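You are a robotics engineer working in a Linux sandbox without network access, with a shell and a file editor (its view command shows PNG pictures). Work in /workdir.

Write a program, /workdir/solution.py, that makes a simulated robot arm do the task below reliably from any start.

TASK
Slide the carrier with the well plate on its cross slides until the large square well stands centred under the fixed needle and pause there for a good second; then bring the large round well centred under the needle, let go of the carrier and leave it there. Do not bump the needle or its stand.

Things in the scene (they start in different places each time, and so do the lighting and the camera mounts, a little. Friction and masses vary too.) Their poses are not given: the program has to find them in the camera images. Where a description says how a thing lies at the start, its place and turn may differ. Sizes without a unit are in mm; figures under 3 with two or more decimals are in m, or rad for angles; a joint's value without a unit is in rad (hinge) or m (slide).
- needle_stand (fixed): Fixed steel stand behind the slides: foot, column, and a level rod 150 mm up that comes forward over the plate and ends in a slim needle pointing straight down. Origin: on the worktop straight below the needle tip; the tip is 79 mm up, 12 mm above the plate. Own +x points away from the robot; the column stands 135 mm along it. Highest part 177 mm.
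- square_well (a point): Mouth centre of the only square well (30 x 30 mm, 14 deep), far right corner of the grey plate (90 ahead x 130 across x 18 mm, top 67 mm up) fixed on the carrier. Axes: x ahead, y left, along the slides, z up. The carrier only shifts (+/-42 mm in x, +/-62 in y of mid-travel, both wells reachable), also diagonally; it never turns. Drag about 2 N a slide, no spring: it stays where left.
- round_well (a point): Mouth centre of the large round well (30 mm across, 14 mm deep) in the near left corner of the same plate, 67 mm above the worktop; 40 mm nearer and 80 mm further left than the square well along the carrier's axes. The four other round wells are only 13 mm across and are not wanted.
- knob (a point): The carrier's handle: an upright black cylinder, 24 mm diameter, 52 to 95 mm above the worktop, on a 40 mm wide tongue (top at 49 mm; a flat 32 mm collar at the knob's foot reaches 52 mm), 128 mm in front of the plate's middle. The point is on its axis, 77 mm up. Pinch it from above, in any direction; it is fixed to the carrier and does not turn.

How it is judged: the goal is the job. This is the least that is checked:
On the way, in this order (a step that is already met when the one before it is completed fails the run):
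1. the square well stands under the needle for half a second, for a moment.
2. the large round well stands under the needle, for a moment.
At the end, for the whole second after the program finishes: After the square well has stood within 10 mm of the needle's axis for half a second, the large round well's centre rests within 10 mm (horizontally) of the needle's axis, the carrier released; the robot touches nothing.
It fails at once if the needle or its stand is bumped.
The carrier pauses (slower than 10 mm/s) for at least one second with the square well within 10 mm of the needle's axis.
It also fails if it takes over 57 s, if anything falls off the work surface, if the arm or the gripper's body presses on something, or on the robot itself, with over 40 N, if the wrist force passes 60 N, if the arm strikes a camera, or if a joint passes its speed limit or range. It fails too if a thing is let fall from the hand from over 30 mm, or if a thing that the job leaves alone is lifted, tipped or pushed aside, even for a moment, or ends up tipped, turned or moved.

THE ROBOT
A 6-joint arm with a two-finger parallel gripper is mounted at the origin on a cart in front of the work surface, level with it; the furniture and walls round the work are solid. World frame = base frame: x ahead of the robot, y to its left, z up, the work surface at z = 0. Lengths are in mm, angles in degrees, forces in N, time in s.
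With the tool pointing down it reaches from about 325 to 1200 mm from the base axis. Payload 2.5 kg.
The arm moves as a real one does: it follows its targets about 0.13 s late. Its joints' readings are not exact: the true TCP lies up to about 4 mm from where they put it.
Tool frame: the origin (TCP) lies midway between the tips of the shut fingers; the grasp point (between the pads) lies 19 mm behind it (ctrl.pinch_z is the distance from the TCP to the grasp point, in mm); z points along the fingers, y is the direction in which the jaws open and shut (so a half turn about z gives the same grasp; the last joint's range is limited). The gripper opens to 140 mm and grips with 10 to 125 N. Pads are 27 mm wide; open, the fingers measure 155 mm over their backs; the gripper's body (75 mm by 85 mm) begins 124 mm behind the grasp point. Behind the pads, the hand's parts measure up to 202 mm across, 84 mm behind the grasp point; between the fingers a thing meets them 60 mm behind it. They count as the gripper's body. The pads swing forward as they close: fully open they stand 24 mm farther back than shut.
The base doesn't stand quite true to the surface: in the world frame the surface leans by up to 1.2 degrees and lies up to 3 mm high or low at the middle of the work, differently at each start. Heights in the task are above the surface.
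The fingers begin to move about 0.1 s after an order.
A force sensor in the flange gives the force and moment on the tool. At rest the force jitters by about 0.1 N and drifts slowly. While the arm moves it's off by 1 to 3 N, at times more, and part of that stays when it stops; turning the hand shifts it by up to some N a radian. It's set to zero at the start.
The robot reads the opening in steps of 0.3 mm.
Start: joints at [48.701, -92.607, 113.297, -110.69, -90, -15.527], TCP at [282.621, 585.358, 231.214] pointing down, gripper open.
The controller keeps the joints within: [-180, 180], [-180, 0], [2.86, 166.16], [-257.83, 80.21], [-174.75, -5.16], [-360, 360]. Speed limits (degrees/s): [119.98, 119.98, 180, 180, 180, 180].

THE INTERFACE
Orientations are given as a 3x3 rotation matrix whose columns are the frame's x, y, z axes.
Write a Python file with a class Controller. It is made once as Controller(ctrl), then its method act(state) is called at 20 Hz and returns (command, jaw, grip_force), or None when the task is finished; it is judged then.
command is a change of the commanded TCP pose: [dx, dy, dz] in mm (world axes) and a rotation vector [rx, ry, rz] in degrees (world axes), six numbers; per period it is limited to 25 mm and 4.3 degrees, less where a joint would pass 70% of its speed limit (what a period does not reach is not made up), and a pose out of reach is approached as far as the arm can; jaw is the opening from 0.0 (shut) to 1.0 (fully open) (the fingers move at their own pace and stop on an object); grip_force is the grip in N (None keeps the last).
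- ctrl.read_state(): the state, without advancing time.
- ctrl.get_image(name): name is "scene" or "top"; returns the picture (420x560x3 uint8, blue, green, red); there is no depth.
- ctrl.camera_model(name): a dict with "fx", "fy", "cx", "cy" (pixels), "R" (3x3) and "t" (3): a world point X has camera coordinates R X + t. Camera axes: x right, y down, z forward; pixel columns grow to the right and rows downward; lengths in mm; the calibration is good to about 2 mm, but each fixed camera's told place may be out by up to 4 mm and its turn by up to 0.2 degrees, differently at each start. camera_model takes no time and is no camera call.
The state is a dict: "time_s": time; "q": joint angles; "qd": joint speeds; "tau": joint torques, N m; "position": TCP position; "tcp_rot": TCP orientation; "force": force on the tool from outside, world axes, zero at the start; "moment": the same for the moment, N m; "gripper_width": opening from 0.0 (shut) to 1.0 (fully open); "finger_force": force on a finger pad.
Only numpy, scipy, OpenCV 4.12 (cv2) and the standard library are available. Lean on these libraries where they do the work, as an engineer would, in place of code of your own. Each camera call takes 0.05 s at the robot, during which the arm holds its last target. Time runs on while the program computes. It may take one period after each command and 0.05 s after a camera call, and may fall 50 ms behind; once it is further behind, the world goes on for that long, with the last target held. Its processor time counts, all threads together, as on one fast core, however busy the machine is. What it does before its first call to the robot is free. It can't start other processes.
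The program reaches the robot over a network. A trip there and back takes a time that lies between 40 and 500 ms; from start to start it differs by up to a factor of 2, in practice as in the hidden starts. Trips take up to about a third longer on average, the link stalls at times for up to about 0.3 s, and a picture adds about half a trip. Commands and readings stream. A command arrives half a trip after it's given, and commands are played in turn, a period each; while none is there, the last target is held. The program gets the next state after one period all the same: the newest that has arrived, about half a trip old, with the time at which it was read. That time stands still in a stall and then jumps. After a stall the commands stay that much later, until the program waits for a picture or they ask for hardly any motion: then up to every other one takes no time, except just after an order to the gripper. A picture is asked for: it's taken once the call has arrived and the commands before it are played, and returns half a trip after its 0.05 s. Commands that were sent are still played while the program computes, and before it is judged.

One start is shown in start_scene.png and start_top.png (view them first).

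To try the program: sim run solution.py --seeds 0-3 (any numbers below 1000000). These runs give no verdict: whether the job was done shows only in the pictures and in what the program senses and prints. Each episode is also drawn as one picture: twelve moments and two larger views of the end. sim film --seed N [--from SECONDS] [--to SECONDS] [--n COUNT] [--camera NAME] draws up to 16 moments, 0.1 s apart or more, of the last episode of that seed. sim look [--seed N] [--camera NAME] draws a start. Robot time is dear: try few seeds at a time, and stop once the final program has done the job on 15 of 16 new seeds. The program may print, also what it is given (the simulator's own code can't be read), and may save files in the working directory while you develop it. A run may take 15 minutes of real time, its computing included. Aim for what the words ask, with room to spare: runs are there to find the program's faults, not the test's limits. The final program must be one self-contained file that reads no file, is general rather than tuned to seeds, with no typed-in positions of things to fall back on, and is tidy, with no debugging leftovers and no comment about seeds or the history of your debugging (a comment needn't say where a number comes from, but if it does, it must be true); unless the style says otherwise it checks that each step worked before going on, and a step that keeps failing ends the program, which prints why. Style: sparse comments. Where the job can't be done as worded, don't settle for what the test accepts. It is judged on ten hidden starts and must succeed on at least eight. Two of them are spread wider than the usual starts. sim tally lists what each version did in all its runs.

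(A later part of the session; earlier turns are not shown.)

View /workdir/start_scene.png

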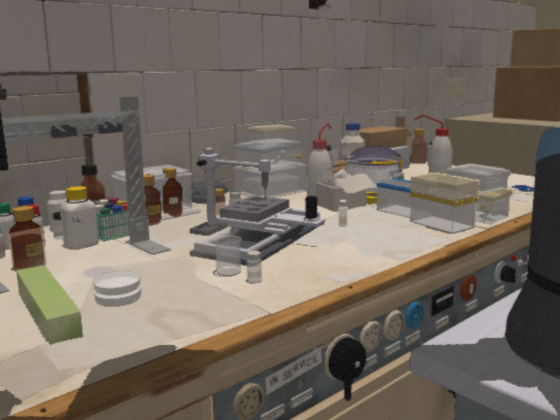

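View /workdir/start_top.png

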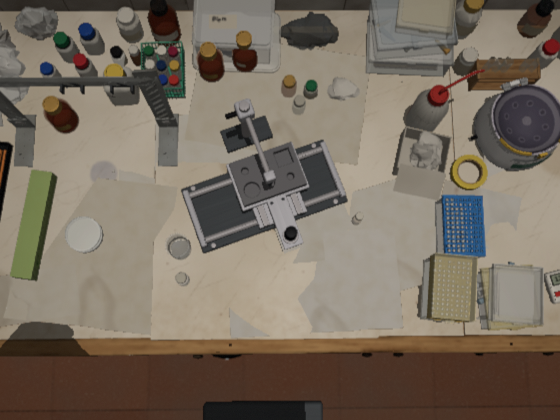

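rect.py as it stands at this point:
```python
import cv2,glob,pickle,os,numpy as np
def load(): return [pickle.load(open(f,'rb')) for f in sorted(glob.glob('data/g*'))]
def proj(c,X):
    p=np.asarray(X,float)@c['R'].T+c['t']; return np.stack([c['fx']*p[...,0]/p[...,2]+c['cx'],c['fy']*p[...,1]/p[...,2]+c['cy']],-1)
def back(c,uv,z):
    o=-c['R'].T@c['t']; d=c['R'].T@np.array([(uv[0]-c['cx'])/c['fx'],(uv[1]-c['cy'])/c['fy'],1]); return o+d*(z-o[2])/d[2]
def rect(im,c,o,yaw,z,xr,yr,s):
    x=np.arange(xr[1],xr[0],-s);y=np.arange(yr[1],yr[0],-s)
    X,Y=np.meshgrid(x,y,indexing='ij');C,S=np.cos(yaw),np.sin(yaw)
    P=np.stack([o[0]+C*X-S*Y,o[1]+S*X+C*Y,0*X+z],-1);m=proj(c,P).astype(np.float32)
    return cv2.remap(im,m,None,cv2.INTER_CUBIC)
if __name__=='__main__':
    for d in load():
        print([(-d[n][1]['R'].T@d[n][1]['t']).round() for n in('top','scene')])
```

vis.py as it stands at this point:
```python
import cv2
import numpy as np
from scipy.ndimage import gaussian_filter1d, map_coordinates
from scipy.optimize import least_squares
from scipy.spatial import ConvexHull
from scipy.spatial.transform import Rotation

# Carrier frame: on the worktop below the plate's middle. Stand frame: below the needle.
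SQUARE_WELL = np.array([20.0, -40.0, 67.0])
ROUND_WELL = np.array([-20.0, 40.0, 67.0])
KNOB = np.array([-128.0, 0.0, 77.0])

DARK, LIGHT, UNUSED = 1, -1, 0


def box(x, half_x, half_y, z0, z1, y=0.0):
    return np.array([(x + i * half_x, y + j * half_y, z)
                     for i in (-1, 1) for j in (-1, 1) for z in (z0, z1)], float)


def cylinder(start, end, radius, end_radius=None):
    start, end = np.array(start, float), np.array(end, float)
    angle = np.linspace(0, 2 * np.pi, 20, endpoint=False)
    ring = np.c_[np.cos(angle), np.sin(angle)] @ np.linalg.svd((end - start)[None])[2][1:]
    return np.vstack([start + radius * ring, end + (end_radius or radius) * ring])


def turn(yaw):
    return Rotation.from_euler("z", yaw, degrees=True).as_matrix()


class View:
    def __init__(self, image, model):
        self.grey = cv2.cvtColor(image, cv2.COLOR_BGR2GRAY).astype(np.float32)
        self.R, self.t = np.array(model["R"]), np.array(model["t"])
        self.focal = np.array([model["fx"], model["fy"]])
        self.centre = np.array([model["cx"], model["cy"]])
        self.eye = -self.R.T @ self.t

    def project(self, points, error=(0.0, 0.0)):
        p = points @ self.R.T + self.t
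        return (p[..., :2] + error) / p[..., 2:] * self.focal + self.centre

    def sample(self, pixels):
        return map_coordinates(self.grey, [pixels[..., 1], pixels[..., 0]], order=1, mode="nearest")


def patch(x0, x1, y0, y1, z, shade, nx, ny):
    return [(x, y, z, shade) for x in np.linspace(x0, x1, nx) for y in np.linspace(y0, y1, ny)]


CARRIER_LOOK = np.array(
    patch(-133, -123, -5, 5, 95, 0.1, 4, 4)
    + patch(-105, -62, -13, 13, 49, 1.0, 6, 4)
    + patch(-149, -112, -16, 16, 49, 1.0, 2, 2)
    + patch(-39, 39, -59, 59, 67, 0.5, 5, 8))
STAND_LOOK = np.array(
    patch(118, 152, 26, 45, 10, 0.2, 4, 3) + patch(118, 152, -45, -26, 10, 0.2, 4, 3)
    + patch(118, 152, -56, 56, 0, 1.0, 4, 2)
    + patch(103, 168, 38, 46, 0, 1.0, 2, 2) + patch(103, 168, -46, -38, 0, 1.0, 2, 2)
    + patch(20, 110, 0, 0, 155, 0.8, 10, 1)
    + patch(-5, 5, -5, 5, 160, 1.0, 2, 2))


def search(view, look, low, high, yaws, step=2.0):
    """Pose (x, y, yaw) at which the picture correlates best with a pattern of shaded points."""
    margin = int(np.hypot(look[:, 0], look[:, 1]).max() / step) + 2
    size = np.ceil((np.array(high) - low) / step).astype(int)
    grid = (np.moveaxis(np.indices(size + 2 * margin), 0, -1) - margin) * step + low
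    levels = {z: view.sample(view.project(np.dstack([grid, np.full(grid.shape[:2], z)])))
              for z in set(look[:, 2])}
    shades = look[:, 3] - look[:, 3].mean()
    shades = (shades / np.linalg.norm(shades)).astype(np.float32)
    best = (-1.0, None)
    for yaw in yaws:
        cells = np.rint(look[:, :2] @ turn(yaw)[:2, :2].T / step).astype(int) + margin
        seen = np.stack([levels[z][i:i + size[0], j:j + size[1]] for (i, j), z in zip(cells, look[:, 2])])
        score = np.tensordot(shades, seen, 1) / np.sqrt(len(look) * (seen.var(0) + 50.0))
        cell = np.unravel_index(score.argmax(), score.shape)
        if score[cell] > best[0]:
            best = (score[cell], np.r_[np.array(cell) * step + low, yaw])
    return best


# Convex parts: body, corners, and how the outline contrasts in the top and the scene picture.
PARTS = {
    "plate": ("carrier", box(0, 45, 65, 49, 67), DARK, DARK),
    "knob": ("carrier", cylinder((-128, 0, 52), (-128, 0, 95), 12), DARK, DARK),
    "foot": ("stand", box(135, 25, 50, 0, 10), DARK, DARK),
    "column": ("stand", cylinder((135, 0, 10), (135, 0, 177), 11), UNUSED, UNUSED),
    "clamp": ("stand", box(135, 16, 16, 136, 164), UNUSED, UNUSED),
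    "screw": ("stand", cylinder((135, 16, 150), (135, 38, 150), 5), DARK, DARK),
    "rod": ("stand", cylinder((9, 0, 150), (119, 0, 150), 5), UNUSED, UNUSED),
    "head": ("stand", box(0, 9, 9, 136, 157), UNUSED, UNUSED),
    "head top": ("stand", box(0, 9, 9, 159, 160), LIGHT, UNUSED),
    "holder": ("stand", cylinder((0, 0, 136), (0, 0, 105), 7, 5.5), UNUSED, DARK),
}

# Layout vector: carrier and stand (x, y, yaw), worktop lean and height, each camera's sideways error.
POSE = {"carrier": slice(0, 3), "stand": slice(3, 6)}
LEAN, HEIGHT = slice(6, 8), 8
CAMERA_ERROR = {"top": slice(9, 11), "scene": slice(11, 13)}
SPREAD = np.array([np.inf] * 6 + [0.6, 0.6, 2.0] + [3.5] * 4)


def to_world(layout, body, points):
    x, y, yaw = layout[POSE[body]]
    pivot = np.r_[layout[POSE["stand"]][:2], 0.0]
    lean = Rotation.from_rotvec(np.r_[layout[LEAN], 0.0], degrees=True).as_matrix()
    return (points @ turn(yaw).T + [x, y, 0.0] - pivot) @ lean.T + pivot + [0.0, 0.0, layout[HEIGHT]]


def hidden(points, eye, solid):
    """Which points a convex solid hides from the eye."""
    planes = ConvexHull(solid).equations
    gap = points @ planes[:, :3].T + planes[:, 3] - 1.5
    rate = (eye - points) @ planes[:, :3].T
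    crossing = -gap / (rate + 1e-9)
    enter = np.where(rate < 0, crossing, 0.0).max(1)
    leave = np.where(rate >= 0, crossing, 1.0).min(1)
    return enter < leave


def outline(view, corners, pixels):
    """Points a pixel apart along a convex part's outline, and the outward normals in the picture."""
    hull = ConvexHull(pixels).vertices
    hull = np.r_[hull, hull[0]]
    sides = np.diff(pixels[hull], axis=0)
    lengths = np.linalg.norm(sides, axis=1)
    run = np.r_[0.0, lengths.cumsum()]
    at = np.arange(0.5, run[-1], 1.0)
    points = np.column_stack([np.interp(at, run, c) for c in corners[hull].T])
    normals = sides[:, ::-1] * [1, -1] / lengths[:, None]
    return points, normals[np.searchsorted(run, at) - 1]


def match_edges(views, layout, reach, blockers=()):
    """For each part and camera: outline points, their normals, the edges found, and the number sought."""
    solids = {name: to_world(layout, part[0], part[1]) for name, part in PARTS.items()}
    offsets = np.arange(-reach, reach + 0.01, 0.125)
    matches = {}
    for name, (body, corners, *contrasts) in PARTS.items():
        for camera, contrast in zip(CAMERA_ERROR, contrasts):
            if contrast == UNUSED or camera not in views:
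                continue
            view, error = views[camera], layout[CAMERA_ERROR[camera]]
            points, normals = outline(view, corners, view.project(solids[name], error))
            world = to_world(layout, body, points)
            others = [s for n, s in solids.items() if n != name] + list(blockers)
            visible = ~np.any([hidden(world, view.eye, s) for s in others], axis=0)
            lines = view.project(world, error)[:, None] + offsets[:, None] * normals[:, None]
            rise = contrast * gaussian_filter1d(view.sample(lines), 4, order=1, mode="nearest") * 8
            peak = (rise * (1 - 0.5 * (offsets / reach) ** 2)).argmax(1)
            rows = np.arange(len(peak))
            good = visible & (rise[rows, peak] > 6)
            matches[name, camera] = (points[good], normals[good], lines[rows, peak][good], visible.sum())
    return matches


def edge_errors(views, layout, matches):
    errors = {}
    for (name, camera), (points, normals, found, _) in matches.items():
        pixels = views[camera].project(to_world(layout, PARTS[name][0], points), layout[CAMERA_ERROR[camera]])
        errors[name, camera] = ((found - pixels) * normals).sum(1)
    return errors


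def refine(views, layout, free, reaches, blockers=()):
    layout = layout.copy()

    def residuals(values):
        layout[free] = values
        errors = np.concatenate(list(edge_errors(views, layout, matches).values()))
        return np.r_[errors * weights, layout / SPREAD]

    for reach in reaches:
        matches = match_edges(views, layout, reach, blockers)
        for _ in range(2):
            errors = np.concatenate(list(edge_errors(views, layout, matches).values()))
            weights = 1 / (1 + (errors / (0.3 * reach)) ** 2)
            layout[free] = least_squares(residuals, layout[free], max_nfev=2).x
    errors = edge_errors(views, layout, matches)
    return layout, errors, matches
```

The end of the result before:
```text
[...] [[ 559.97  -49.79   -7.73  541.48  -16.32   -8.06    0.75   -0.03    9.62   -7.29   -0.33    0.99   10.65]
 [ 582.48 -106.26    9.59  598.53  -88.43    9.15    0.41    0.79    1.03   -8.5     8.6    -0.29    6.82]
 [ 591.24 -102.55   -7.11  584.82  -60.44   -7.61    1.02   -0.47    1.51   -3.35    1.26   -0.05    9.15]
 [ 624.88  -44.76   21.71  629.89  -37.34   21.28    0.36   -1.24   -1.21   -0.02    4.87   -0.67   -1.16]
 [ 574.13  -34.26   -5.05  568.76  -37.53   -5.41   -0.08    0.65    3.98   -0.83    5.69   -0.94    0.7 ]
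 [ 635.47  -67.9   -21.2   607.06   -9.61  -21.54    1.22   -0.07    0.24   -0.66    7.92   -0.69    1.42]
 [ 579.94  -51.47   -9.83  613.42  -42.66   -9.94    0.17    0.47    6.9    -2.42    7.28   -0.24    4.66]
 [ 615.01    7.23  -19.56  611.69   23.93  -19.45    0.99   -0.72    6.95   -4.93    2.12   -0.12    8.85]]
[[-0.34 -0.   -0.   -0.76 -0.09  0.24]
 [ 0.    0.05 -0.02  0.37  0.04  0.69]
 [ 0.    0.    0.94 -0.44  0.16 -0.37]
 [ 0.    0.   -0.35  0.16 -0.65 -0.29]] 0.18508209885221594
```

```bash
cd /workdir; python3 - <<'E'
s=open('vis.py').read()
s=s.replace('box(135, 25, 50, 0, 10)','box(135, 24, 50, 0, 10)')
s=s.replace('''    errors = edge_errors(views, layout, matches)
    return layout, errors, matches
''','''    support = {key: (int((abs(errors) < 0.8).sum()), int(matches[key][3]))
               for key, errors in edge_errors(views, layout, matches).items()}
    return layout, support
''')
open('vis.py','w').write(s)
E
cat > ctl.py <<'E'


PERIOD = 0.05
STROKE = 140.0
OPEN = 70.0 / STROKE
GRIP = 20.0
PINCH = np.array([-128.0, 0.0, 85.0])


class Failure(Exception):
    pass


class Controller:
    def __init__(self, ctrl):
        self.ctrl = ctrl
        self.jaw = 1.0
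        self.steps = self.job()

    def act(self, state):
        self.state = state
        try:
            return next(self.steps), self.jaw, GRIP
        except StopIteration:
            return None

    def look(self):
        return {n: View(self.ctrl.get_image(n), self.ctrl.camera_model(n)) for n in CAMERA_ERROR}

    def wait(self, seconds):
        for _ in range(round(seconds / PERIOD)):
            yield np.zeros(6)

    def move(self, shift, speed, rotation=(0, 0, 0)):
        duration = max(1.57 * np.linalg.norm(shift) / speed, np.linalg.norm(rotation) / 35, 0.4)
        share = (1 - np.cos(np.linspace(0, np.pi, round(duration / PERIOD) + 1))) / 2
        for step in np.diff(share):
            yield np.r_[shift, rotation] * step
        yield from self.wait(0.9)

    def job(self):
        V = self.look()
        _, c = search(V['top'], CARRIER_LOOK, (380, -350), (900, 350), range(-60, 61, 4), 3.0)
        _, n = search(V['top'], STAND_LOOK, c[:2] - 110, c[:2] + 110, c[2] + np.arange(-8, 9, 2))
        L = np.r_[c, n, np.zeros(7)]
        L, _ = refine({'top': V['top']}, L, slice(0, 6), (7, 5, 4, 3))
        L, _ = refine({'scene': V['scene']}, L, slice(11, 13), (9, 7, 4))
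        L, S = refine(V, L, slice(0, 13), (3, 2.5, 2.5))
        self.layout = L
        print(L.round(1), S)
        axes = (to_world(L, 'carrier', np.eye(3)) - to_world(L, 'carrier', np.zeros(3))).T
        rot = Rotation.from_matrix(axes @ np.diag([1, -1, -1]) @ self.state['tcp_rot'].T).as_rotvec(degrees=True)
        tcp = to_world(L, 'carrier', PINCH - [0, 0, self.ctrl.pinch_z])
        self.jaw = OPEN
        yield from self.move(np.r_[tcp[:2], 220] - self.state['position'], 350, rot)
        yield from self.move(tcp - self.state['position'], 120)
        self.look()
        self.jaw = 0.0
        yield from self.wait(2)
        self.look()
        need = to_world(L, 'stand', np.array([0, 0, 67.]))
        yield from self.move(need - to_world(L, 'carrier', SQUARE_WELL), 50)
        self.look()
        yield from self.wait(1)
        yield from self.move(axes @ (SQUARE_WELL - ROUND_WELL), 50)
        self.look()
        self.jaw = OPEN
        yield from self.wait(1.2)
        yield from self.move([0, 0, 150], 200)
        yield from self.move([-50, 300, 0], 350)
        self.look()
E
cat > wrap.py <<'E'


import pickle as _p
class _Spy:
    def __init__(s, c, o): s.c=c; s.o=o; s.pinch_z=c.pinch_z
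    def __getattr__(s, k): return getattr(s.c, k)
    def get_image(s, n):
        im=s.c.get_image(n); s.o.pics.append((n, s.o.state['time_s'], im, s.o.state, None if getattr(s.o,'layout',None) is None else s.o.layout.copy())); return im
_Base=Controller
class Controller(_Base):
    def __init__(s, c):
        s.pics=[]; s.log=[]; _Base.__init__(s, _Spy(c, s))
    def act(s, st):
        r=_Base.act(s, st); s.log.append((st, r))
        if r is None:
            m={n:s.ctrl.camera_model(n) for n in ('top','scene')}; k=int(abs(m['top']['t'][0])*1e5)
            _p.dump(dict(pics=s.pics,log=s.log,m=m,L=s.layout),open('/workdir/data/r%d.pkl'%k,'wb')); print('log',k)
        return r
E
cat vis.py ctl.py wrap.py > dev.py; sim run dev.py --seeds 0-1
```

```text
seed 0: ran (26.63 s, 0.56 s of it while the program computed)
  peaks (forces smoothed over 0.04 s; joint_speed as a share of its limit): {'wrist_N': 8.89, 'joint_speed': 0.41}
  printed:
    [ 5.61e+02 -4.75e+01 -7.70e+00  5.43e+02 -1.41e+01 -8.00e+00  7.00e-01
      1.00e-01  7.00e-01 -4.80e+00 -7.00e-01  3.40e+00  1.50e+00] {('plate', 'top'): (198, 223), ('plate', 'scene'): (134, 163), ('knob', 'top'): (44, 44), ('knob', 'scene'): (66, 76), ('foot', 'top'): (120, 120), ('foot', 'scene'): (72, 84), ('screw', 'top'): (27, 27), ('screw', 'scene'): (23, 23), ('head top', 'top'): (40, 41), ('holder', 'scene'): (32, 35)}
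    log 182885
seed 1: ran (26.96 s, 0.57 s of it while the program computed)
  peaks (forces smoothed over 0.04 s; joint_speed as a share of its limit): {'wrist_N': 5.23, 'joint_speed': 0.42}
  printed:
    [ 5.796e+02 -1.026e+02  9.500e+00  5.955e+02 -8.500e+01  9.100e+00
      4.000e-01  8.000e-01 -1.600e+00 -4.900e+00  5.200e+00  2.000e-01
      2.900e+00] {('plate', 'top'): (174, 218), ('plate', 'scene'): (131, 166), ('knob', 'top'): (39, 46), ('knob', 'scene'): (66, 71), ('foot', 'top'): (120, 120), ('foot', 'scene'): (73, 92), ('screw', 'top'): (28, 28), ('screw', 'scene'): (19, 19), ('head top', 'top'): (38, 40), ('holder', 'scene'): (32, 33)}
    log 922683
seed 0 drawn, picture: /workdir/pics/film_10_0.png
seed 1 drawn, picture: /workdir/pics/film_10_1.png
2 run
```

```bash
cd /workdir; cat > show.py <<'E'
import pickle,sys,cv2,numpy as np
from vis import *
np.set_printoptions(precision=1,suppress=True,linewidth=200)
rows=[]
for k in sys.argv[1:]:
    d=pickle.load(open('data/r%s.pkl'%k,'rb'))
    for cam in('top','scene'):
        P=[p for p in d['pics'] if p[0]==cam][-4:];r=[]
        for p in P:
            c=View(p[2],d['m'][cam]).project(to_world(d['L'],'stand',np.array([-30,0,80.])))
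            r.append(cv2.resize(cv2.convertScaleAbs(cv2.getRectSubPix(p[2],(150,150),tuple(c)),alpha=1.3),None,fx=3,fy=3,interpolation=cv2.INTER_CUBIC))
        rows.append(np.hstack(r))
cv2.imwrite('v.png',np.vstack(rows))
E
python3 show.py 182885 922683
python3 - <<'E'
import pickle,numpy as np
np.set_printoptions(precision=1,suppress=True,linewidth=200)
d=pickle.load(open('/workdir/data/r182885.pkl','rb'))
c=d['log'][0][0]['position'].copy()
for i,(s,r) in enumerate(d['log'][:-1]):
    c=c+r[0][:3]
    if i%6==0: print('%.2f'%s['time_s'],s['position'],c-s['position'],s['force'],'%.1f %.1f %.1f'%(s['gripper_width']*140,s['finger_force'],abs(s['qd']).max()))
print(d['pics'][6][3]['q'])
E
```

View /workdir/v.png

```text
0.00 [282.6 585.3 231.2] [ 0.1 -0.5 -0. ] [0. 0. 0.] 139.9 0.0 0.2
1.23 [283.  583.7 231.2] [  5.2 -21.   -0.4] [-0.1  0.5 -0.7] 117.8 0.0 2.1
1.54 [289.2 558.7 230.7] [ 12.  -49.2  -0.9] [ 0.1  1.2 -0.1] 69.9 0.0 11.2
1.83 [302.6 505.4 229.9] [ 18.  -74.1  -1.5] [ 1.2  0.5 -0.2] 69.9 0.0 21.4
2.14 [322.8 423.6 228.5] [ 21.  -87.4  -1.8] [2.2 0.4 0.2] 69.9 0.0 33.2
2.44 [346.5 328.  226.8] [ 22.3 -93.2  -2. ] [ 4.2 -0.8 -0.9] 69.9 0.0 44.3
2.74 [371.5 226.9 225. ] [ 21.1 -89.   -1.9] [ 6.  -2.3 -1.2] 69.9 0.0 49.4
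3.03 [394.3 133.8 223.1] [ 18.5 -77.6  -1.5] [ 7.2 -5.7  1. ] 69.9 0.0 44.2
3.34 [414.3  51.4 221.5] [ 12.6 -53.   -1. ] [ 7.3 -7.4 -0.4] 69.9 0.0 30.6
3.64 [427.7  -4.1 220.5] [  6.  -25.1  -0.5] [ 7.1 -8.1 -1. ] 69.9 0.0 16.3
3.93 [433.7 -28.8 220. ] [ 0.5 -2.2 -0. ] [ 7.2 -8.  -0.7] 69.9 0.0 3.4
4.24 [434.2 -31.  220. ] [ 0. -0. -0.] [ 7.3 -7.5  0.3] 69.9 0.0 0.1
4.54 [434.2 -31.  220. ] [-0. -0. -0.] [ 7.2 -7.5 -0. ] 69.9 0.0 0.1
4.84 [434.2 -31.  220. ] [-0.  -0.  -3.8] [ 7.4 -7.2  0.2] 69.9 0.0 0.1
5.14 [434.3 -31.1 215. ] [ -0.1  -0.  -17.4] [ 6.9 -8.1 -0.3] 69.9 0.0 5.0
5.43 [434.3 -31.1 196. ] [ -0.1   0.  -28.9] [ 7.5 -8.   0.1] 69.9 0.0 10.8
5.74 [434.3 -31.1 164.2] [ -0.1   0.  -32.8] [ 8.  -8.2  0.9] 69.9 0.0 15.2
6.03 [434.3 -31.1 129.6] [ -0.1  -0.  -31.3] [ 7.7 -7.8  0.2] 69.9 0.0 16.6
6.34 [434.3 -31.1  96.3] [ -0.1   0.  -21.2] [ 7.5 -8.1  0.1] 69.9 0.0 14.4
6.64 [434.2 -31.1  74.2] [ 0.  -0.  -7.5] [ 7.7 -8.1  0.1] 69.9 0.0 7.9
6.93 [434.1 -31.   66.9] [ 0.1 -0.1 -0.2] [ 7.5 -7.7  0.3] 69.9 0.0 0.8
7.24 [434.2 -31.1  66.8] [ 0. -0. -0.] [ 7.5 -7.7  0.1] 69.9 0.0 0.2
7.54 [434.2 -31.1  66.8] [-0. -0. -0.] [ 7.5 -7.2  0.3] 69.9 0.0 0.1
8.22 [434.2 -31.1  66.8] [-0. -0. -0.] [ 7.5 -8.   0.1] 60.2 0.0 0.1
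8.53 [434.4 -31.2  67. ] [-0.2  0.1 -0.2] [ 6.9 -7.9  2.5] 23.0 22.4 0.1
8.82 [434.4 -31.2  66.9] [-0.2  0.1 -0.2] [ 6.9 -8.1  2.4] 23.0 22.4 0.1
9.12 [434.4 -31.2  67. ] [-0.2  0.1 -0.2] [ 7.  -7.9  2.7] 23.0 22.4 0.1
9.43 [434.3 -31.2  66.9] [-0.1  0.1 -0.2] [ 7.  -8.1  2.4] 23.0 22.4 0.1
9.73 [434.3 -31.2  66.9] [-0.1  0.1 -0.2] [ 6.9 -7.9  2.3] 23.0 22.4 0.1
10.41 [434.4 -31.2  67. ] [-0.3  0.4 -0.2] [ 6.8 -8.1  2.4] 23.0 22.4 0.1
10.71 [434.2 -30.6  67. ] [-1.8  3.9 -0.2] [ 8.7 -9.9  0.1] 23.0 22.2 0.7
11.01 [432.2 -26.1  67. ] [-3.5  7.8 -0.1] [  9.1 -10.1  -0.3] 23.0 22.2 2.4
11.32 [428.4 -17.3  67.1] [-4.7 10.6 -0. ] [  8.6 -10.6  -0.8] 23.0 22.2 3.6
11.61 [423.5  -5.7  67.2] [-5.5 12.5  0. ] [  8.7 -10.4  -0.7] 23.0 22.2 4.6
11.91 [417.7   7.7  67.4] [-5.5 12.5  0. ] [  9.4 -10.4  -0.5] 23.0 22.2 5.0
12.22 [412.   21.1  67.6] [-4.7 10.7 -0. ] [  8.8 -10.1  -1. ] 23.0 22.2 4.8
12.51 [407.2  32.2  67.7] [-3.6  8.1 -0. ] [ 9.2 -9.4 -1.3] 23.0 22.2 4.1
12.82 [403.6  40.6  67.8] [-1.7  3.8 -0.1] [ 9.  -9.8 -1.2] 23.0 22.2 2.5
13.11 [402.   44.2  67.8] [-0.3  0.4 -0.1] [ 9.2 -9.6 -0.9] 23.0 22.2 0.7
13.41 [401.9  44.5  67.8] [-0.2  0.1 -0.1] [  9.  -10.2  -0.8] 23.0 22.2 0.1
13.70 [401.9  44.5  67.8] [-0.2  0.1 -0.1] [ 9.2 -9.8 -0.8] 23.0 22.2 0.1
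14.40 [401.9  44.5  67.8] [-0.1  0.1 -0.1] [ 9.2 -9.9 -1. ] 23.0 22.2 0.1
14.69 [401.9  44.5  67.8] [-0.1  0.1 -0.1] [ 8.9 -9.9 -0.7] 23.0 22.2 0.1
14.99 [401.9  44.5  67.8] [-0.1  0.1 -0.1] [ 9.4 -9.8 -0.7] 23.0 22.2 0.1
15.29 [401.9  44.5  67.8] [-0.  -0.2 -0.1] [ 8.8 -9.6 -0.8] 23.0 22.2 0.1
15.59 [402.   44.2  67.7] [ 1.2 -3.8 -0.1] [ 6.1 -6.5  3.3] 23.0 22.5 0.8
15.89 [403.4  40.1  67.7] [ 2.6 -7.9 -0.1] [ 6.3 -5.8  2.7] 23.0 22.5 2.7
16.20 [406.3  31.5  67.6] [  3.7 -10.8  -0.1] [ 6.1 -6.   2.2] 23.0 22.5 4.3
16.50 [410.4  19.7  67.5] [  4.3 -12.7  -0.2] [ 6.3 -5.5  2.6] 23.0 22.5 5.3
16.79 [414.5   7.5  67.4] [  4.9 -14.7  -0.3] [ 6.  -5.8  2.5] 23.0 22.5 5.3
17.10 [419.5  -6.9  67.2] [  4.4 -13.3  -0.2] [ 6.5 -5.4  3.7] 23.0 22.5 5.3
17.40 [423.9 -20.   67. ] [  3.6 -10.8  -0.2] [ 5.7 -6.1  3.5] 23.0 22.5 4.4
17.70 [427.5 -30.6  66.9] [ 2.3 -7.1 -0.2] [ 5.8 -5.8  3.4] 23.0 22.6 3.1
18.00 [429.9 -37.5  66.8] [ 0.7 -2.6 -0.2] [ 6.3 -5.7  4.4] 23.0 22.6 1.5
18.30 [430.7 -39.9  66.8] [-0.1 -0.1 -0.1] [ 6.7 -6.3  4.2] 23.0 22.6 0.2
18.59 [430.8 -40.   66.8] [-0.1 -0.  -0.1] [ 6.2 -6.1  4.4] 23.0 22.6 0.2
18.90 [430.8 -40.   66.8] [-0.1 -0.  -0.1] [ 6.3 -6.2  3.9] 23.0 22.6 0.1
19.60 [430.7 -40.   66.7] [-0.1 -0.  -0.1] [ 7.7 -7.7  0. ] 32.8 0.0 0.2
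19.90 [430.7 -40.   66.7] [ 0. -0. -0.] [ 7.3 -7.6 -0.1] 69.9 0.0 0.1
20.21 [430.7 -40.   66.7] [-0. -0. -0.] [ 7.6 -7.6 -0.1] 69.9 0.0 0.1
20.50 [430.7 -40.   66.7] [-0. -0. -0.] [ 7.9 -7.7  0. ] 69.9 0.0 0.1
20.81 [430.5 -39.9  67.4] [ 0.1 -0.1 21.2] [ 7.2 -7.9 -0.6] 69.9 0.0 3.5
21.09 [430.6 -40.   90.3] [ 0.1 -0.1 51.3] [ 8.2 -8.1 -0.9] 69.9 0.0 21.4
21.41 [430.9 -40.1 146.3] [-0.2  0.1 48.4] [ 7.4 -6.7  0.2] 69.9 0.0 26.3
21.70 [430.9 -40.2 196.1] [-0.2  0.1 20.6] [ 7.1 -8.3  0.3] 69.9 0.0 16.4
22.00 [430.8 -40.1 216.2] [-0.2  0.1  0.4] [ 7.2 -7.7  0.4] 69.9 0.0 1.4
22.15 [430.7 -40.  216.7] [-0. -0. -0.] [ 7.1 -7.7 -0.3] 69.9 0.0 0.2
22.60 [430.7 -40.  216.7] [-0. -0. -0.] [ 7.5 -7.7 -0.2] 69.9 0.0 0.2
22.90 [430.5 -38.7 216.7] [-5.7 33.8 -0. ] [ 7.6 -8.7 -0.1] 69.9 0.0 3.7
23.21 [423.6   4.  216.7] [-13.6  79.9  -0. ] [ 7.4 -8.6  0.3] 69.9 0.0 30.3
23.51 [408.8  95.4 216.7] [-15.6  89.6  -0. ] [ 7.4 -7.  -0.3] 69.9 0.0 48.5
23.80 [392.7 191.1 216.8] [-10.5  59.9  -0.1] [ 8.3 -6.8 -0.3] 69.9 0.0 41.6
24.06 [383.1 246.  216.7] [-2.4 13.9 -0. ] [ 7.1 -6.8 -0.7] 69.9 0.0 18.5
24.41 [380.7 260.  216.7] [-0. -0. -0.] [ 7.6 -8.   0.2] 69.9 0.0 0.2
24.71 [380.7 260.  216.7] [-0. -0. -0.] [ 7.7 -8.5  0. ] 69.9 0.0 0.1
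[ -19.8 -111.7  146.  -124.   -89.4  -12.1]
```

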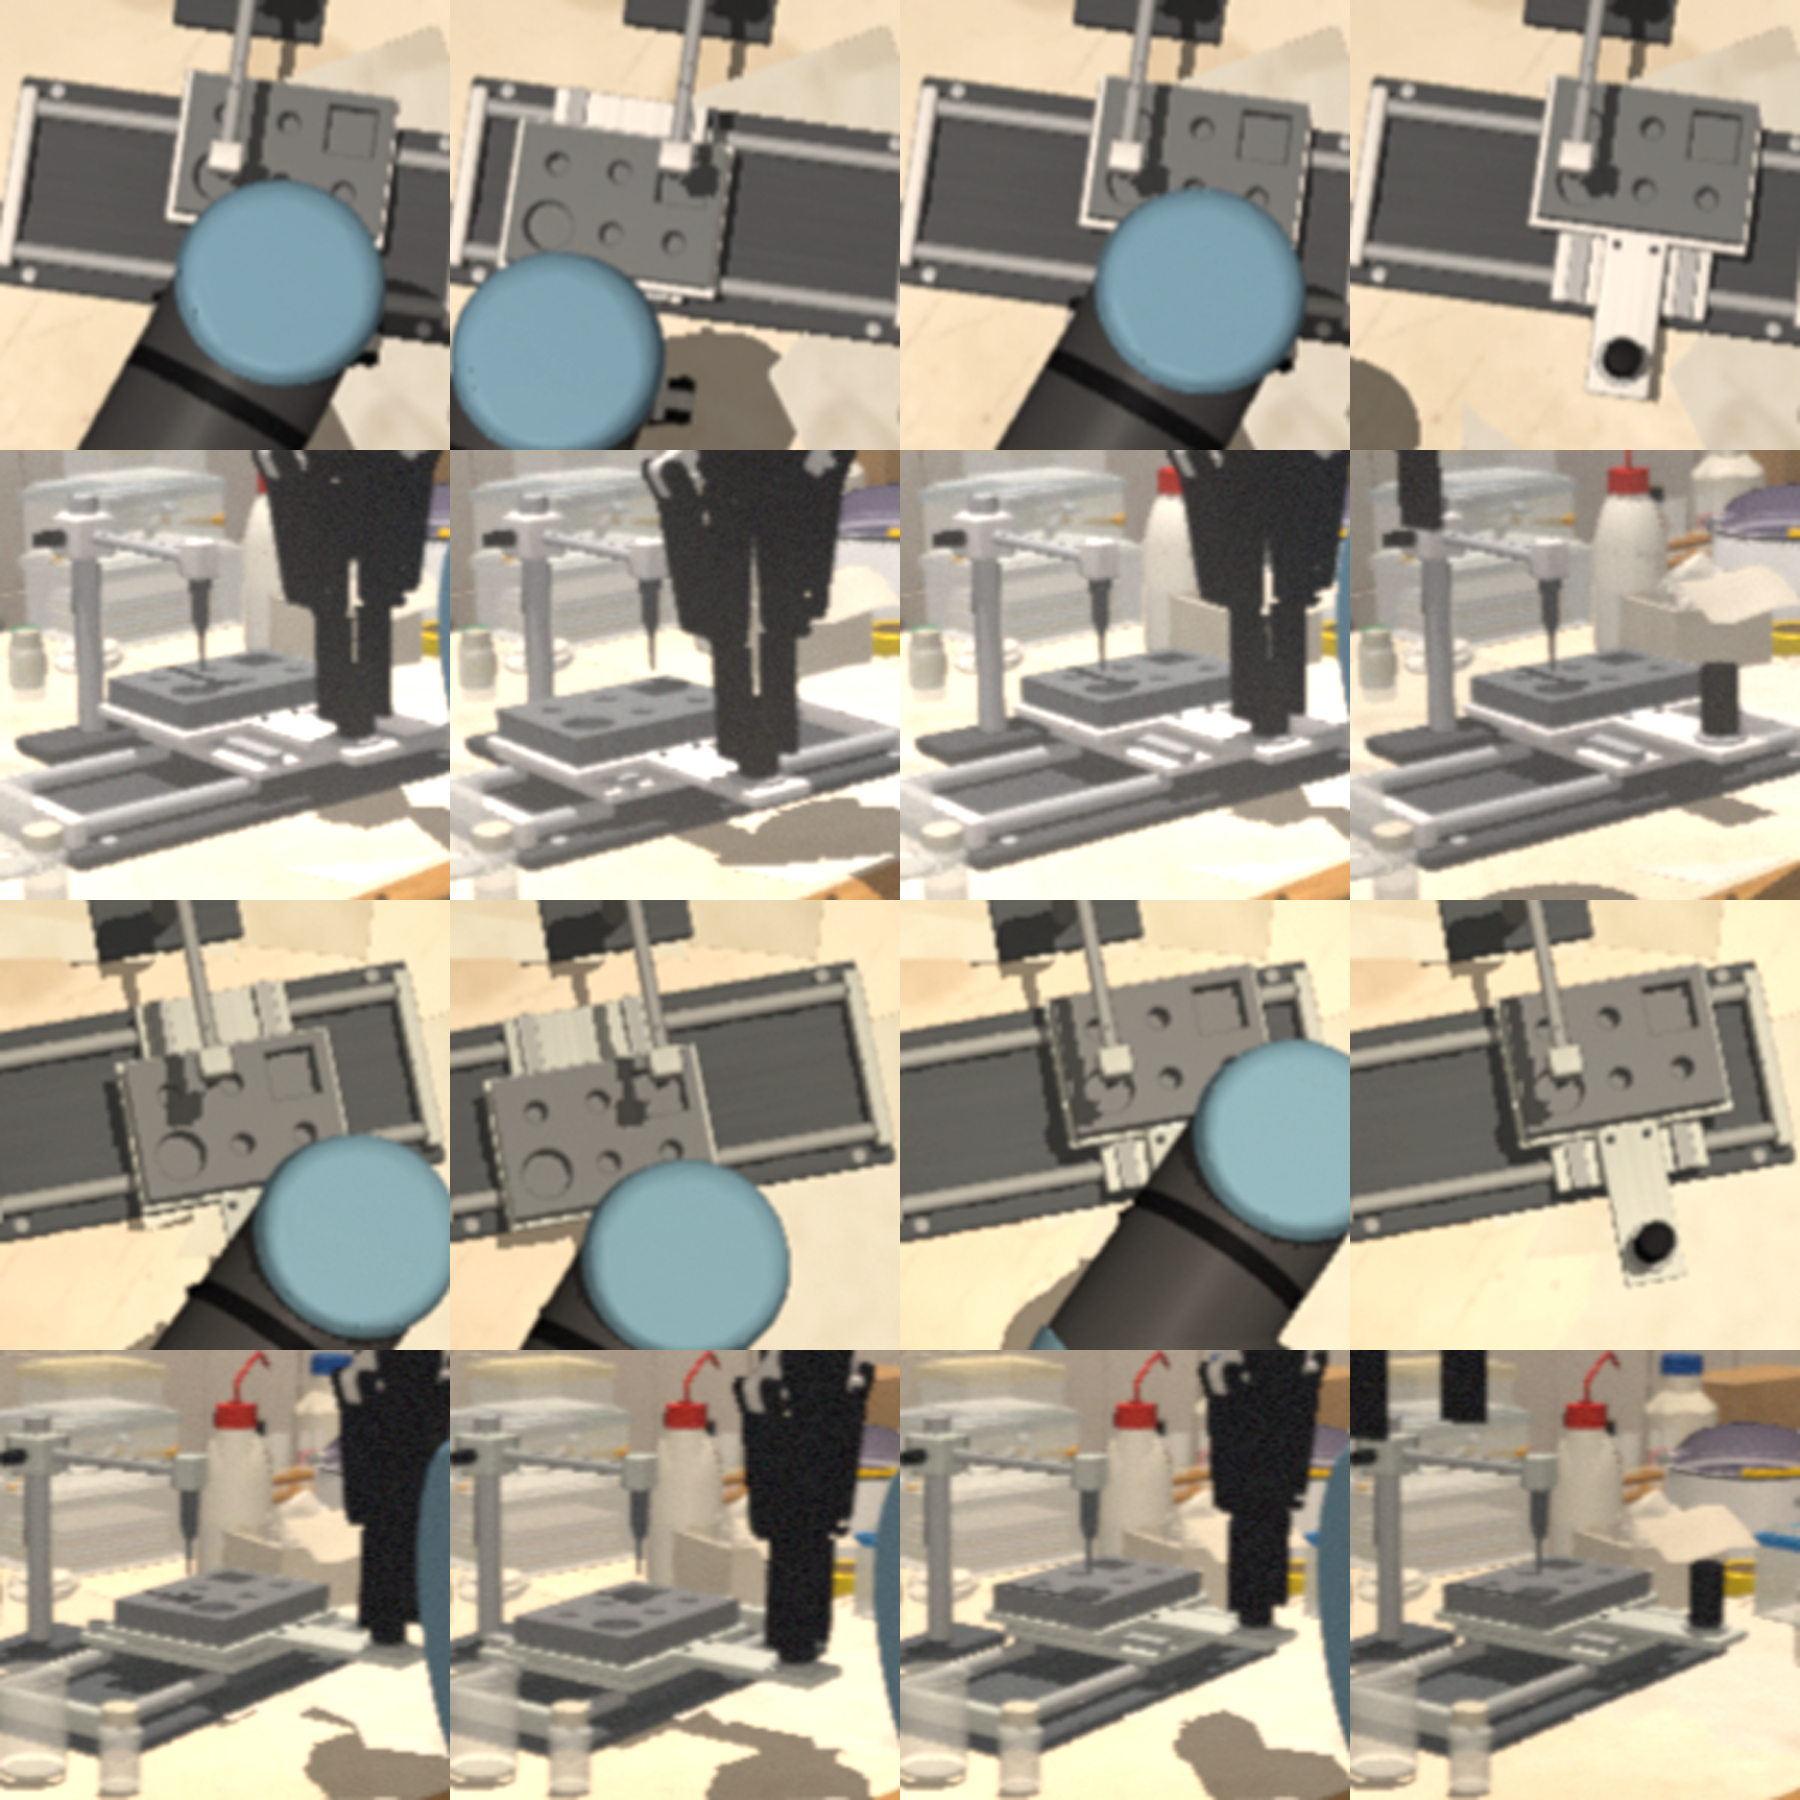

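```bash
cd /workdir; cat > solution.py <<'E'
"""Slide the well plate's square well, then its large round well, under the needle.

The carrier and the needle stand are found by fitting their outlines in both cameras. The plate
stays in sight while the knob is held, so each stop is measured and corrected. Units: mm, degrees.
"""
import cv2
import numpy as np
from scipy.ndimage import gaussian_filter1d, map_coordinates
from scipy.optimize import least_squares
from scipy.spatial import ConvexHull
from scipy.spatial.transform import Rotation

# Carrier frame: on the worktop below the plate's middle. Stand frame: below the needle's tip.
SQUARE_WELL = np.array([20.0, -40.0, 67.0])
ROUND_WELL = np.array([-20.0, 40.0, 67.0])
PINCH_POINT = np.array([-128.0, 0.0, 85.0])
UNDER_NEEDLE = np.array([0.0, 0.0, 67.0])
KNOB_WIDTH = 24.0

PERIOD = 0.05
STROKE = 140.0
OPENING = 70.0
GRIP_FORCE = 20.0
FORCE_LIMIT = 22.0
TRAVEL_HEIGHT = 225.0
STEP_ASIDE = np.array([0.0, 170.0, 0.0])
TRAVEL_SPEED, LIFT_SPEED, SLIDE_SPEED = 330.0, 130.0, 50.0
CENTRED, ACCEPTED = 1.0, 3.0
PAUSE = 1.5
TRIES = 3
SEARCH_AREA = np.array([[380.0, -400.0], [900.0, 400.0]])


class Failure(Exception):
    pass


def box(x, half_x, half_y, bottom, top):
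    return np.array([(x + i * half_x, j * half_y, z)
                     for i in (-1, 1) for j in (-1, 1) for z in (bottom, top)], float)


def cylinder(start, end, radius, end_radius=None):
    start, end = np.array(start, float), np.array(end, float)
    angle = np.linspace(0, 2 * np.pi, 20, endpoint=False)
    ring = np.c_[np.cos(angle), np.sin(angle)] @ np.linalg.svd((end - start)[None])[2][1:]
    return np.vstack([start + radius * ring, end + (end_radius or radius) * ring])


def patch(xs, ys, z, shade):
    return [(x, y, z, shade) for x in np.linspace(*xs) for y in np.linspace(*ys)]


# Rough brightness from above, as (x, y, z, shade), for the coarse search.
CARRIER_PATTERN = np.array(
    patch((-133, -123, 4), (-5, 5, 4), 95, 0.1)  # knob
    + patch((-105, -62, 6), (-13, 13, 4), 49, 1.0)  # tongue
    + patch((-149, -112, 2), (-16, 16, 2), 49, 1.0)
    + patch((-39, 39, 5), (-59, 59, 8), 67, 0.5))  # plate
STAND_PATTERN = np.array(
    patch((118, 152, 4), (26, 45, 3), 10, 0.2)  # foot
    + patch((118, 152, 4), (-45, -26, 3), 10, 0.2)
    + patch((118, 152, 4), (-56, 56, 2), 0, 1.0)  # worktop round the foot
    + patch((103, 168, 2), (38, 46, 2), 0, 1.0)
    + patch((103, 168, 2), (-46, -38, 2), 0, 1.0)
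    + patch((20, 110, 10), (0, 0, 1), 155, 0.8)  # rod
    + patch((-5, 5, 2), (-5, 5, 2), 160, 1.0))  # head

# Convex parts: body, corners, and the outline's contrast in the top and in the scene picture.
DARK, LIGHT, UNUSED = 1, -1, 0
PARTS = {
    "plate": ("carrier", box(0, 45, 65, 49, 67), DARK, DARK),
    "knob": ("carrier", cylinder((-128, 0, 52), (-128, 0, 95), 12), DARK, DARK),
    "foot": ("stand", box(135, 24, 50, 0, 10), DARK, DARK),
    "column": ("stand", cylinder((135, 0, 10), (135, 0, 177), 11), UNUSED, UNUSED),
    "clamp": ("stand", box(135, 16, 16, 136, 164), UNUSED, UNUSED),
    "screw": ("stand", cylinder((135, 16, 150), (135, 38, 150), 5), DARK, DARK),
    "rod": ("stand", cylinder((9, 0, 150), (119, 0, 150), 5), UNUSED, UNUSED),
    "head": ("stand", box(0, 9, 9, 136, 157), UNUSED, UNUSED),
    "head top": ("stand", box(0, 9, 9, 159, 160), LIGHT, UNUSED),
    "needle holder": ("stand", cylinder((0, 0, 136), (0, 0, 105), 7, 5.5), UNUSED, DARK),
}

# Layout vector: carrier and stand (x, y, yaw), worktop lean and height, each camera's sideways error.
POSE = {"carrier": slice(0, 3), "stand": slice(3, 6)}
CARRIER_XY, BOTH_POSES, EVERYTHING = slice(0, 2), slice(0, 6), slice(0, 13)
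LEAN, HEIGHT = slice(6, 8), 8
CAMERA_ERROR = {"top": slice(9, 11), "scene": slice(11, 13)}
PRIOR_SPREAD = np.array([np.inf] * 6 + [0.6, 0.6, 2.0] + [3.5] * 4)


def turn(yaw):
    return Rotation.from_euler("z", yaw, degrees=True).as_matrix()


def axes(layout, body):
    lean = Rotation.from_rotvec(np.r_[layout[LEAN], 0.0], degrees=True).as_matrix()
    return lean @ turn(layout[POSE[body]][2])


def to_world(layout, body, points):
    frame, place = axes(layout, body), layout[POSE[body]][:2]
    height = layout[HEIGHT] - frame[:2, 2] @ (place - layout[POSE["stand"]][:2])
    return points @ frame.T + np.r_[place, height]


class View:
    def __init__(self, image, model):
        self.grey = cv2.cvtColor(image, cv2.COLOR_BGR2GRAY).astype(np.float32)
        self.R, self.t = np.array(model["R"]), np.array(model["t"])
        self.focal = np.array([model["fx"], model["fy"]])
        self.centre = np.array([model["cx"], model["cy"]])
        self.eye = -self.R.T @ self.t

    def project(self, points, error=(0.0, 0.0)):
        local = points @ self.R.T + self.t
        return (local[..., :2] + error) / local[..., 2:] * self.focal + self.centre

    def sample(self, pixels):
        return map_coordinates(self.grey, [pixels[..., 1], pixels[..., 0]], order=1, mode="nearest")


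def search(view, pattern, area, yaws, step):
    """The pose (x, y, yaw) at which the picture correlates best with a pattern."""
    low, high = area
    margin = int(np.hypot(pattern[:, 0], pattern[:, 1]).max() / step) + 2
    size = np.ceil((high - low) / step).astype(int)
    grid = (np.moveaxis(np.indices(size + 2 * margin), 0, -1) - margin) * step + low
    levels = {z: view.sample(view.project(np.dstack([grid, np.full(grid.shape[:2], z)])))
              for z in set(pattern[:, 2])}
    shades = (pattern[:, 3] - pattern[:, 3].mean()).astype(np.float32)
    best_score, best_pose = -np.inf, None
    for yaw in yaws:
        cells = np.rint(pattern[:, :2] @ turn(yaw)[:2, :2].T / step).astype(int) + margin
        seen = np.stack([levels[z][i:i + size[0], j:j + size[1]]
                         for (i, j), z in zip(cells, pattern[:, 2])])
        score = np.tensordot(shades, seen, 1) / np.sqrt(seen.var(0) + 50.0)
        cell = np.unravel_index(score.argmax(), score.shape)
        if score[cell] > best_score:
            best_score, best_pose = score[cell], np.r_[np.array(cell) * step + low, yaw]
    return best_pose


def hidden(points, eye, solid, margin=1.5):
    """Which points a convex solid hides from the eye."""
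    planes = ConvexHull(solid).equations
    gap = points @ planes[:, :3].T + planes[:, 3] - margin
    rate = (eye - points) @ planes[:, :3].T + 1e-9
    enter = np.where(rate < 0, -gap / rate, 0.0).max(1)
    leave = np.where(rate > 0, -gap / rate, 1.0).min(1)
    return enter < leave


def outline(corners, pixels):
    """Points a pixel apart along a convex part's outline, and their outward normals in the picture."""
    hull = ConvexHull(pixels).vertices
    hull = np.r_[hull, hull[0]]
    sides = np.diff(pixels[hull], axis=0)
    lengths = np.linalg.norm(sides, axis=1)
    run = np.r_[0.0, lengths.cumsum()]
    at = np.arange(0.5, run[-1], 1.0)
    points = np.column_stack([np.interp(at, run, column) for column in corners[hull].T])
    normals = sides[:, ::-1] * [1, -1] / lengths[:, None]
    return points, normals[np.searchsorted(run, at) - 1]


def match_edges(views, layout, reach, blockers):
    """Per part and camera: outline points, normals, the edges found within reach, the number sought."""
    solids = {name: to_world(layout, body, corners) for name, (body, corners, *_) in PARTS.items()}
    spacing = 0.125
    offsets = np.arange(-reach, reach + spacing / 2, spacing)
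    matches = {}
    for name, (body, corners, *contrasts) in PARTS.items():
        others = [solid for other, solid in solids.items() if other != name] + list(blockers)
        for camera, contrast in zip(CAMERA_ERROR, contrasts):
            if contrast == UNUSED or camera not in views:
                continue
            view, error = views[camera], layout[CAMERA_ERROR[camera]]
            points, normals = outline(corners, view.project(solids[name], error))
            world = to_world(layout, body, points)
            visible = ~np.any([hidden(world, view.eye, solid) for solid in others], axis=0)
            lines = view.project(world, error)[:, None] + offsets[:, None] * normals[:, None]
            rise = contrast * gaussian_filter1d(view.sample(lines), 4, order=1, mode="nearest") / spacing
            peak = np.arange(len(rise)), (rise * (1 - 0.5 * (offsets / reach) ** 2)).argmax(1)
            good = visible & (rise[peak] > 5)
            matches[name, camera] = points[good], normals[good], lines[peak][good], visible.sum()
    return matches


def edge_errors(views, layout, matches):
    errors = []
    for (name, camera), (points, normals, found, _) in matches.items():
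        world = to_world(layout, PARTS[name][0], points)
        pixels = views[camera].project(world, layout[CAMERA_ERROR[camera]])
        errors.append(((found - pixels) * normals).sum(1))
    return errors


def refine(views, layout, free, reaches, blockers=()):
    """Fit layout[free] to the edges; also gives the share of each visible outline that lies on one."""
    layout = layout.copy()

    def residuals(values, matches, weights):
        layout[free] = values
        return np.r_[np.concatenate(edge_errors(views, layout, matches)) * weights, layout / PRIOR_SPREAD]

    for reach in reaches:
        matches = match_edges(views, layout, reach, blockers)
        for _ in range(2):
            errors = np.concatenate(edge_errors(views, layout, matches))
            weights = 1 / (1 + (errors / (0.3 * reach)) ** 2)
            layout[free] = least_squares(residuals, layout[free].copy(), args=(matches, weights),
                                         method="lm", ftol=1e-2).x
    support = {key: (abs(errors) < 0.8).sum() / max(matches[key][3], 20)
               for key, errors in zip(matches, edge_errors(views, layout, matches))}
    return layout, support


def find_layout(views, yaw_window):
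    """The layout, or None. The stand is sought within yaw_window of the carrier's turn."""
    top, scene = views["top"], views["scene"]
    carrier = search(top, CARRIER_PATTERN, SEARCH_AREA, range(-60, 61, 3), 3.0)
    stand = search(top, STAND_PATTERN, (carrier[:2] - 110, carrier[:2] + 110),
                   carrier[2] + np.arange(-yaw_window, yaw_window + 1, 2), 2.0)
    layout = np.zeros_like(PRIOR_SPREAD)
    layout[BOTH_POSES] = np.r_[carrier, stand]
    layout, _ = refine({"top": top}, layout, BOTH_POSES, (7, 5, 4, 3))
    layout, _ = refine({"scene": scene}, layout, CAMERA_ERROR["scene"], (10, 7, 4))
    layout, support = refine(views, layout, EVERYTHING, (3, 2.5, 2.5))
    needle = max(support["head top", "top"], support["needle holder", "scene"])
    weakest = min(needle, support["plate", "scene"], *(support[p, "top"] for p in ("plate", "knob", "foot")))
    return layout if weakest > 0.45 else None


def track_carrier(views, layout, tcp):
    """The layout with the carrier's place measured anew, or None."""
    hand_and_wrist = cylinder(tcp - [0, 0, 25], tcp + [0, 0, 440], 35, 58)
    fits = []
    for sideways in (0, -8, 8):
        guess = layout.copy()
        guess[CARRIER_XY] += sideways * axes(layout, "carrier")[:2, 1]
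        fit, support = refine(views, guess, CARRIER_XY, (5, 3, 2), [hand_and_wrist])
        fits.append(((support["plate", "top"] + support["plate", "scene"]) / 2, fit))
    share, fit = max(fits, key=lambda pair: pair[0])
    return fit if share > 0.5 else None


class Controller:
    def __init__(self, ctrl):
        self.ctrl = ctrl
        self.state = None
        self.layout = None
        self.opening = OPENING
        self.steps = self.run()

    def act(self, state):
        self.state = state
        command = next(self.steps, None)
        return None if command is None else (command, self.opening / STROKE, GRIP_FORCE)

    def run(self):
        try:
            yield from self.job()
        except Failure as failure:
            print("Giving up:", failure)
            try:
                yield from self.let_go()
            except Failure as second:
                print("Could not withdraw:", second)

    def job(self):
        self.survey()
        yield from self.grasp()
        yield from self.centre("square", SQUARE_WELL)
        yield from self.wait(PAUSE)
        for _ in range(TRIES):
            if not self.holding():
                yield from self.grasp()
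            yield from self.centre("round", ROUND_WELL)
            yield from self.stand_back()
            miss = np.linalg.norm(self.way_to_needle(ROUND_WELL))
            if miss < ACCEPTED:
                print(f"Done: carrier released, round well {miss:.1f} mm from the needle's axis")
                return
        raise Failure("the round well does not stay under the needle when the knob is released")

    def look(self):
        return {name: View(self.ctrl.get_image(name), self.ctrl.camera_model(name)) for name in CAMERA_ERROR}

    def survey(self):
        for yaw_window in (4, 12, 30):
            self.layout = find_layout(self.look(), yaw_window)
            if self.layout is not None:
                return
        raise Failure("the carrier and the needle stand were not found in the pictures")

    def track(self):
        for _ in range(TRIES):
            layout = track_carrier(self.look(), self.layout, self.state["position"])
            if layout is not None:
                self.layout = layout
                return
        raise Failure("the plate is not seen where it should be")

    def way_to_needle(self, well):
        return to_world(self.layout, "stand", UNDER_NEEDLE) - to_world(self.layout, "carrier", well)

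    def holding(self):
        return abs(self.state["gripper_width"] * STROKE - KNOB_WIDTH) < 4 and self.state["finger_force"] > 5

    def grasp(self):
        for _ in range(TRIES):
            # Jaws across the tongue, so that the hand turns its narrow side to the needle.
            attitude = axes(self.layout, "carrier") @ np.diag([1, -1, -1])
            tcp = to_world(self.layout, "carrier", PINCH_POINT - [0, 0, self.ctrl.pinch_z])
            yield from self.move(np.r_[tcp[:2], TRAVEL_HEIGHT], TRAVEL_SPEED, attitude)
            yield from self.move(tcp, LIFT_SPEED, force_limit=FORCE_LIMIT)
            self.opening = 0.0
            yield from self.wait(2.5, until=self.holding)
            yield from self.wait(0.3)
            if self.holding():
                self.track()  # Closing pulls the carrier to the middle of the jaws.
                return
            yield from self.stand_back()
        raise Failure("the fingers do not get hold of the knob")

    def centre(self, name, well):
        for _ in range(TRIES):
            shift = self.way_to_needle(well)
            yield from self.move(self.state["position"] + shift, SLIDE_SPEED, force_limit=FORCE_LIMIT)
            if not self.holding():
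                raise Failure("the knob slipped out of the fingers")
            self.layout[CARRIER_XY] += shift[:2]
            self.track()
            miss = np.linalg.norm(self.way_to_needle(well))
            if miss < CENTRED:
                break
        if miss > ACCEPTED:
            raise Failure(f"the {name} well stays {miss:.1f} mm from the needle's axis")
        print(f"The {name} well stands {miss:.1f} mm from the needle's axis")

    def let_go(self):
        self.opening = OPENING
        if not (yield from self.wait(3.0, until=lambda: self.state["gripper_width"] * STROKE > OPENING - 3)):
            raise Failure("the fingers do not open")
        yield from self.move(np.r_[self.state["position"][:2], TRAVEL_HEIGHT], LIFT_SPEED)

    def stand_back(self):
        """Let go, clear the top camera's view and measure where the carrier was left."""
        yield from self.let_go()
        yield from self.move(self.state["position"] + STEP_ASIDE, TRAVEL_SPEED)
        self.track()

    def wait(self, seconds, until=lambda: False):
        """Hold still for some seconds; return True early once the condition is met."""
        yield np.zeros(6)
        end = self.state["time_s"] + seconds
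        while not until():
            if self.state["time_s"] >= end:
                return False
            yield np.zeros(6)
        return True

    def move(self, goal, speed, attitude=None, force_limit=np.inf):
        """Move in a straight line, from rest to rest."""
        shift, rotation = goal - self.state["position"], np.zeros(3)
        if attitude is not None:
            rotation = Rotation.from_matrix(attitude @ self.state["tcp_rot"].T).as_rotvec(degrees=True)
        duration = max(np.pi / 2 * np.linalg.norm(shift) / speed, np.linalg.norm(rotation) / 35, 0.4)
        progress = (1 - np.cos(np.linspace(0, np.pi, round(duration / PERIOD) + 1))) / 2
        resting_force = self.state["force"]
        for step in np.diff(progress):
            if np.linalg.norm(self.state["force"] - resting_force) > force_limit:
                raise Failure("the hand met resistance")
            yield np.r_[shift, rotation] * step

        def arrived():
            return np.linalg.norm(self.state["position"] - goal) < 2 and np.abs(self.state["qd"]).max() < 0.6

        yield from self.wait(0.25)
        if not (yield from self.wait(3.0, until=arrived)):
            raise Failure("the arm does not reach its goal")
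E
cat > t4.py <<'E'
from solution import *
import solution as S
from rect import load
import pickle,time
np.set_printoptions(precision=1,suppress=True,linewidth=200)
rng=np.random.default_rng(0)
def rel(L): return (to_world(L,'stand',UNDER_NEEDLE)-to_world(L,'carrier',SQUARE_WELL))[:2]
for d in load():
    t=time.process_time();L0=find_layout({k:View(*d[k]) for k in CAMERA_ERROR},4);print(L0,time.process_time()-t)
    o=[]
    for i in range(8):
        V={}
        for k in CAMERA_ERROR:
            im,m=d[k];m=dict(m);m['t']=m['t']+rng.uniform(-4,4,3)
            g=[.45,.6,1,1.3,1.6][i%5]
            V[k]=View((im*g+rng.normal(0,2,im.shape)).clip(0,255).astype(np.uint8),m)
        L=find_layout(V,4);o.append(None if L is None else round(float(np.linalg.norm(rel(L)-rel(L0))),1))
    print('   ',o)
for k in('182885','922683'):
    d=pickle.load(open('data/r%s.pkl'%k,'rb'));P=d['pics'];L=d['L'].copy();prev=None
    for i in range(2,len(P),2):
        V={p[0]:View(p[2],d['m'][p[0]]) for p in P[i:i+2]};tcp=P[i][3]['position']
        if i in(6,8): L[:2]+=(tcp-prev)[:2]
        prev=tcp;t=time.process_time();N=track_carrier(V,L,tcp);t=time.process_time()-t
        B=[cylinder(tcp - [0, 0, 25], tcp + [0, 0, 440], 35, 58)]
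        one=[refine({c:V[c]},N,CARRIER_XY,(2,2),B) for c in V]
        e=[]
        for j in range(8):
            G=N.copy();G[:2]+=axes(N,'carrier')[:2,:2]@(rng.uniform(-1,1,2)*[6,14]);r=track_carrier(V,G,tcp);e.append(99 if r is None else np.linalg.norm(r[:2]-N[:2]))
        print(k,i,N[:2]-L[:2],[(r[0][:2]-N[:2],round(float(r[1]['plate',c]),2)) for r,c in zip(one,V)],'%.2f'%t,np.array(e));L=N
E
OMP_NUM_THREADS=1 OPENBLAS_NUM_THREADS=1 python3 t4.py
```

```text
[561.  -47.4  -7.7 543.  -14.   -8.    0.7   0.1   0.7  -4.8  -0.7   3.4   1.5] 0.589927996
    [0.3, 0.3, 0.2, 0.1, 0.2, 0.3, 0.0, 0.2]
[ 579.7 -102.7    9.5  595.6  -85.1    9.1    0.4    0.8   -1.7   -5.     5.3    0.2    3. ] 0.5601271499999996
    [0.4, 0.1, 0.2, 0.4, 0.1, 0.3, 0.2, 0.3]
[ 591.5 -101.5   -7.1  585.3  -59.2   -7.7    1.1   -0.3   -2.4   -2.     0.9    1.2    5.1] 0.6002122060000001
    [0.1, 0.1, 0.1, 0.3, 0.4, 0.1, 0.1, 0.2]
[624.8 -45.6  21.7 629.8 -38.4  21.3   0.4  -1.1  -2.1  -1.    4.6  -1.4  -2.1] 0.6187896049999999
    [0.3, 0.1, 0.3, 0.1, 0.1, 0.2, 0.2, 0.4]
[573.4 -34.7  -5.1 568.3 -37.8  -5.5   0.1   0.7  -0.2  -1.3   4.4  -1.6  -3.5] 0.5782204449999995
    [0.1, 0.2, 0.3, 0.1, 0.3, 0.2, 0.2, 0.2]
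[633.  -67.7 -21.3 604.7  -9.3 -21.6   1.2   0.1  -2.2  -0.4   5.   -2.1  -1.6] 0.5744406239999975
    [0.2, 0.2, 0.2, 0.3, 0.2, 0.2, 0.0, 0.1]
[578.1 -51.6  -9.9 612.2 -42.7 -10.    0.2   0.5   0.3  -2.5   4.5  -1.5  -2.1] 0.5508768219999993
    [0.1, 0.0, 0.1, 0.4, 0.4, 0.4, 0.6, 0.2]
[615.6   9.2 -19.6 612.8  25.7 -19.4   1.   -0.6  -0.4  -3.3   1.2   1.6   1.5] 0.6326422579999971
    [0.1, 0.2, 0.1, 0.4, 0.1, 0.3, 0.1, 0.0]
182885 2 [0.  0.1] [(array([ 0., -0.]), 0.86), (array([-0.2,  0.4]), 0.92)] 0.30 [0.  0.4 0.  0.  0.  0.  0.  0. ]
182885 4 [-0.6 -5.9] [(array([0.1, 0.1]), 0.89), (array([-0.8,  0. ]), 0.9)] 0.30 [0.  0.  0.  0.2 0.  0.  0.  0. ]
182885 6 [0.5 0. ] [(array([0., 0.]), 0.66), (array([-0.1, -0.1]), 0.95)] 0.30 [0.  0.  1.4 0.  0.1 0.  0.  0. ]
182885 8 [-0.4  0.7] [(array([-0. , -0.2]), 0.93), (array([-0.4,  0. ]), 0.88)] 0.29 [0.2 0.2 0.2 0.2 0.2 0.2 0.2 0.3]
182885 10 [-0.  -0.3] [(array([0., 0.]), 0.95), (array([-0.1,  0.1]), 0.79)] 0.31 [0.  0.  0.  0.  0.  0.  0.2 0. ]
922683 2 [0.1 0.2] [(array([ 0., -0.]), 0.78), (array([-0.1,  0.1]), 0.83)] 0.29 [0.  0.  0.1 0.  0.1 0.  0.  0.1]
922683 4 [ 0.1 -0.1] [(array([0.1, 0. ]), 0.77), (array([-0.1,  0.1]), 0.83)] 0.30 [0.1 0.  0.  0.1 0.1 0.1 0.  0.1]
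922683 6 [ 0.1 -0.7] [(array([ 0.3, -0.2]), 0.71), (array([-0.9,  0.9]), 0.86)] 0.30 [0.  0.2 0.5 0.1 0.1 0.  0.2 0. ]
922683 8 [0.2 0. ] [(array([ 0.1, -0. ]), 1.0), (array([-0.7,  0.2]), 0.79)] 0.28 [0.  0.  0.1 0.1 0.  0.  0.1 0. ]
922683 10 [-0.2  0.2] [(array([-0., -0.]), 1.0), (array([-0. ,  0.3]), 0.81)] 0.30 [0.  0.  0.  0.  0.2 0.  0.  0. ]
```

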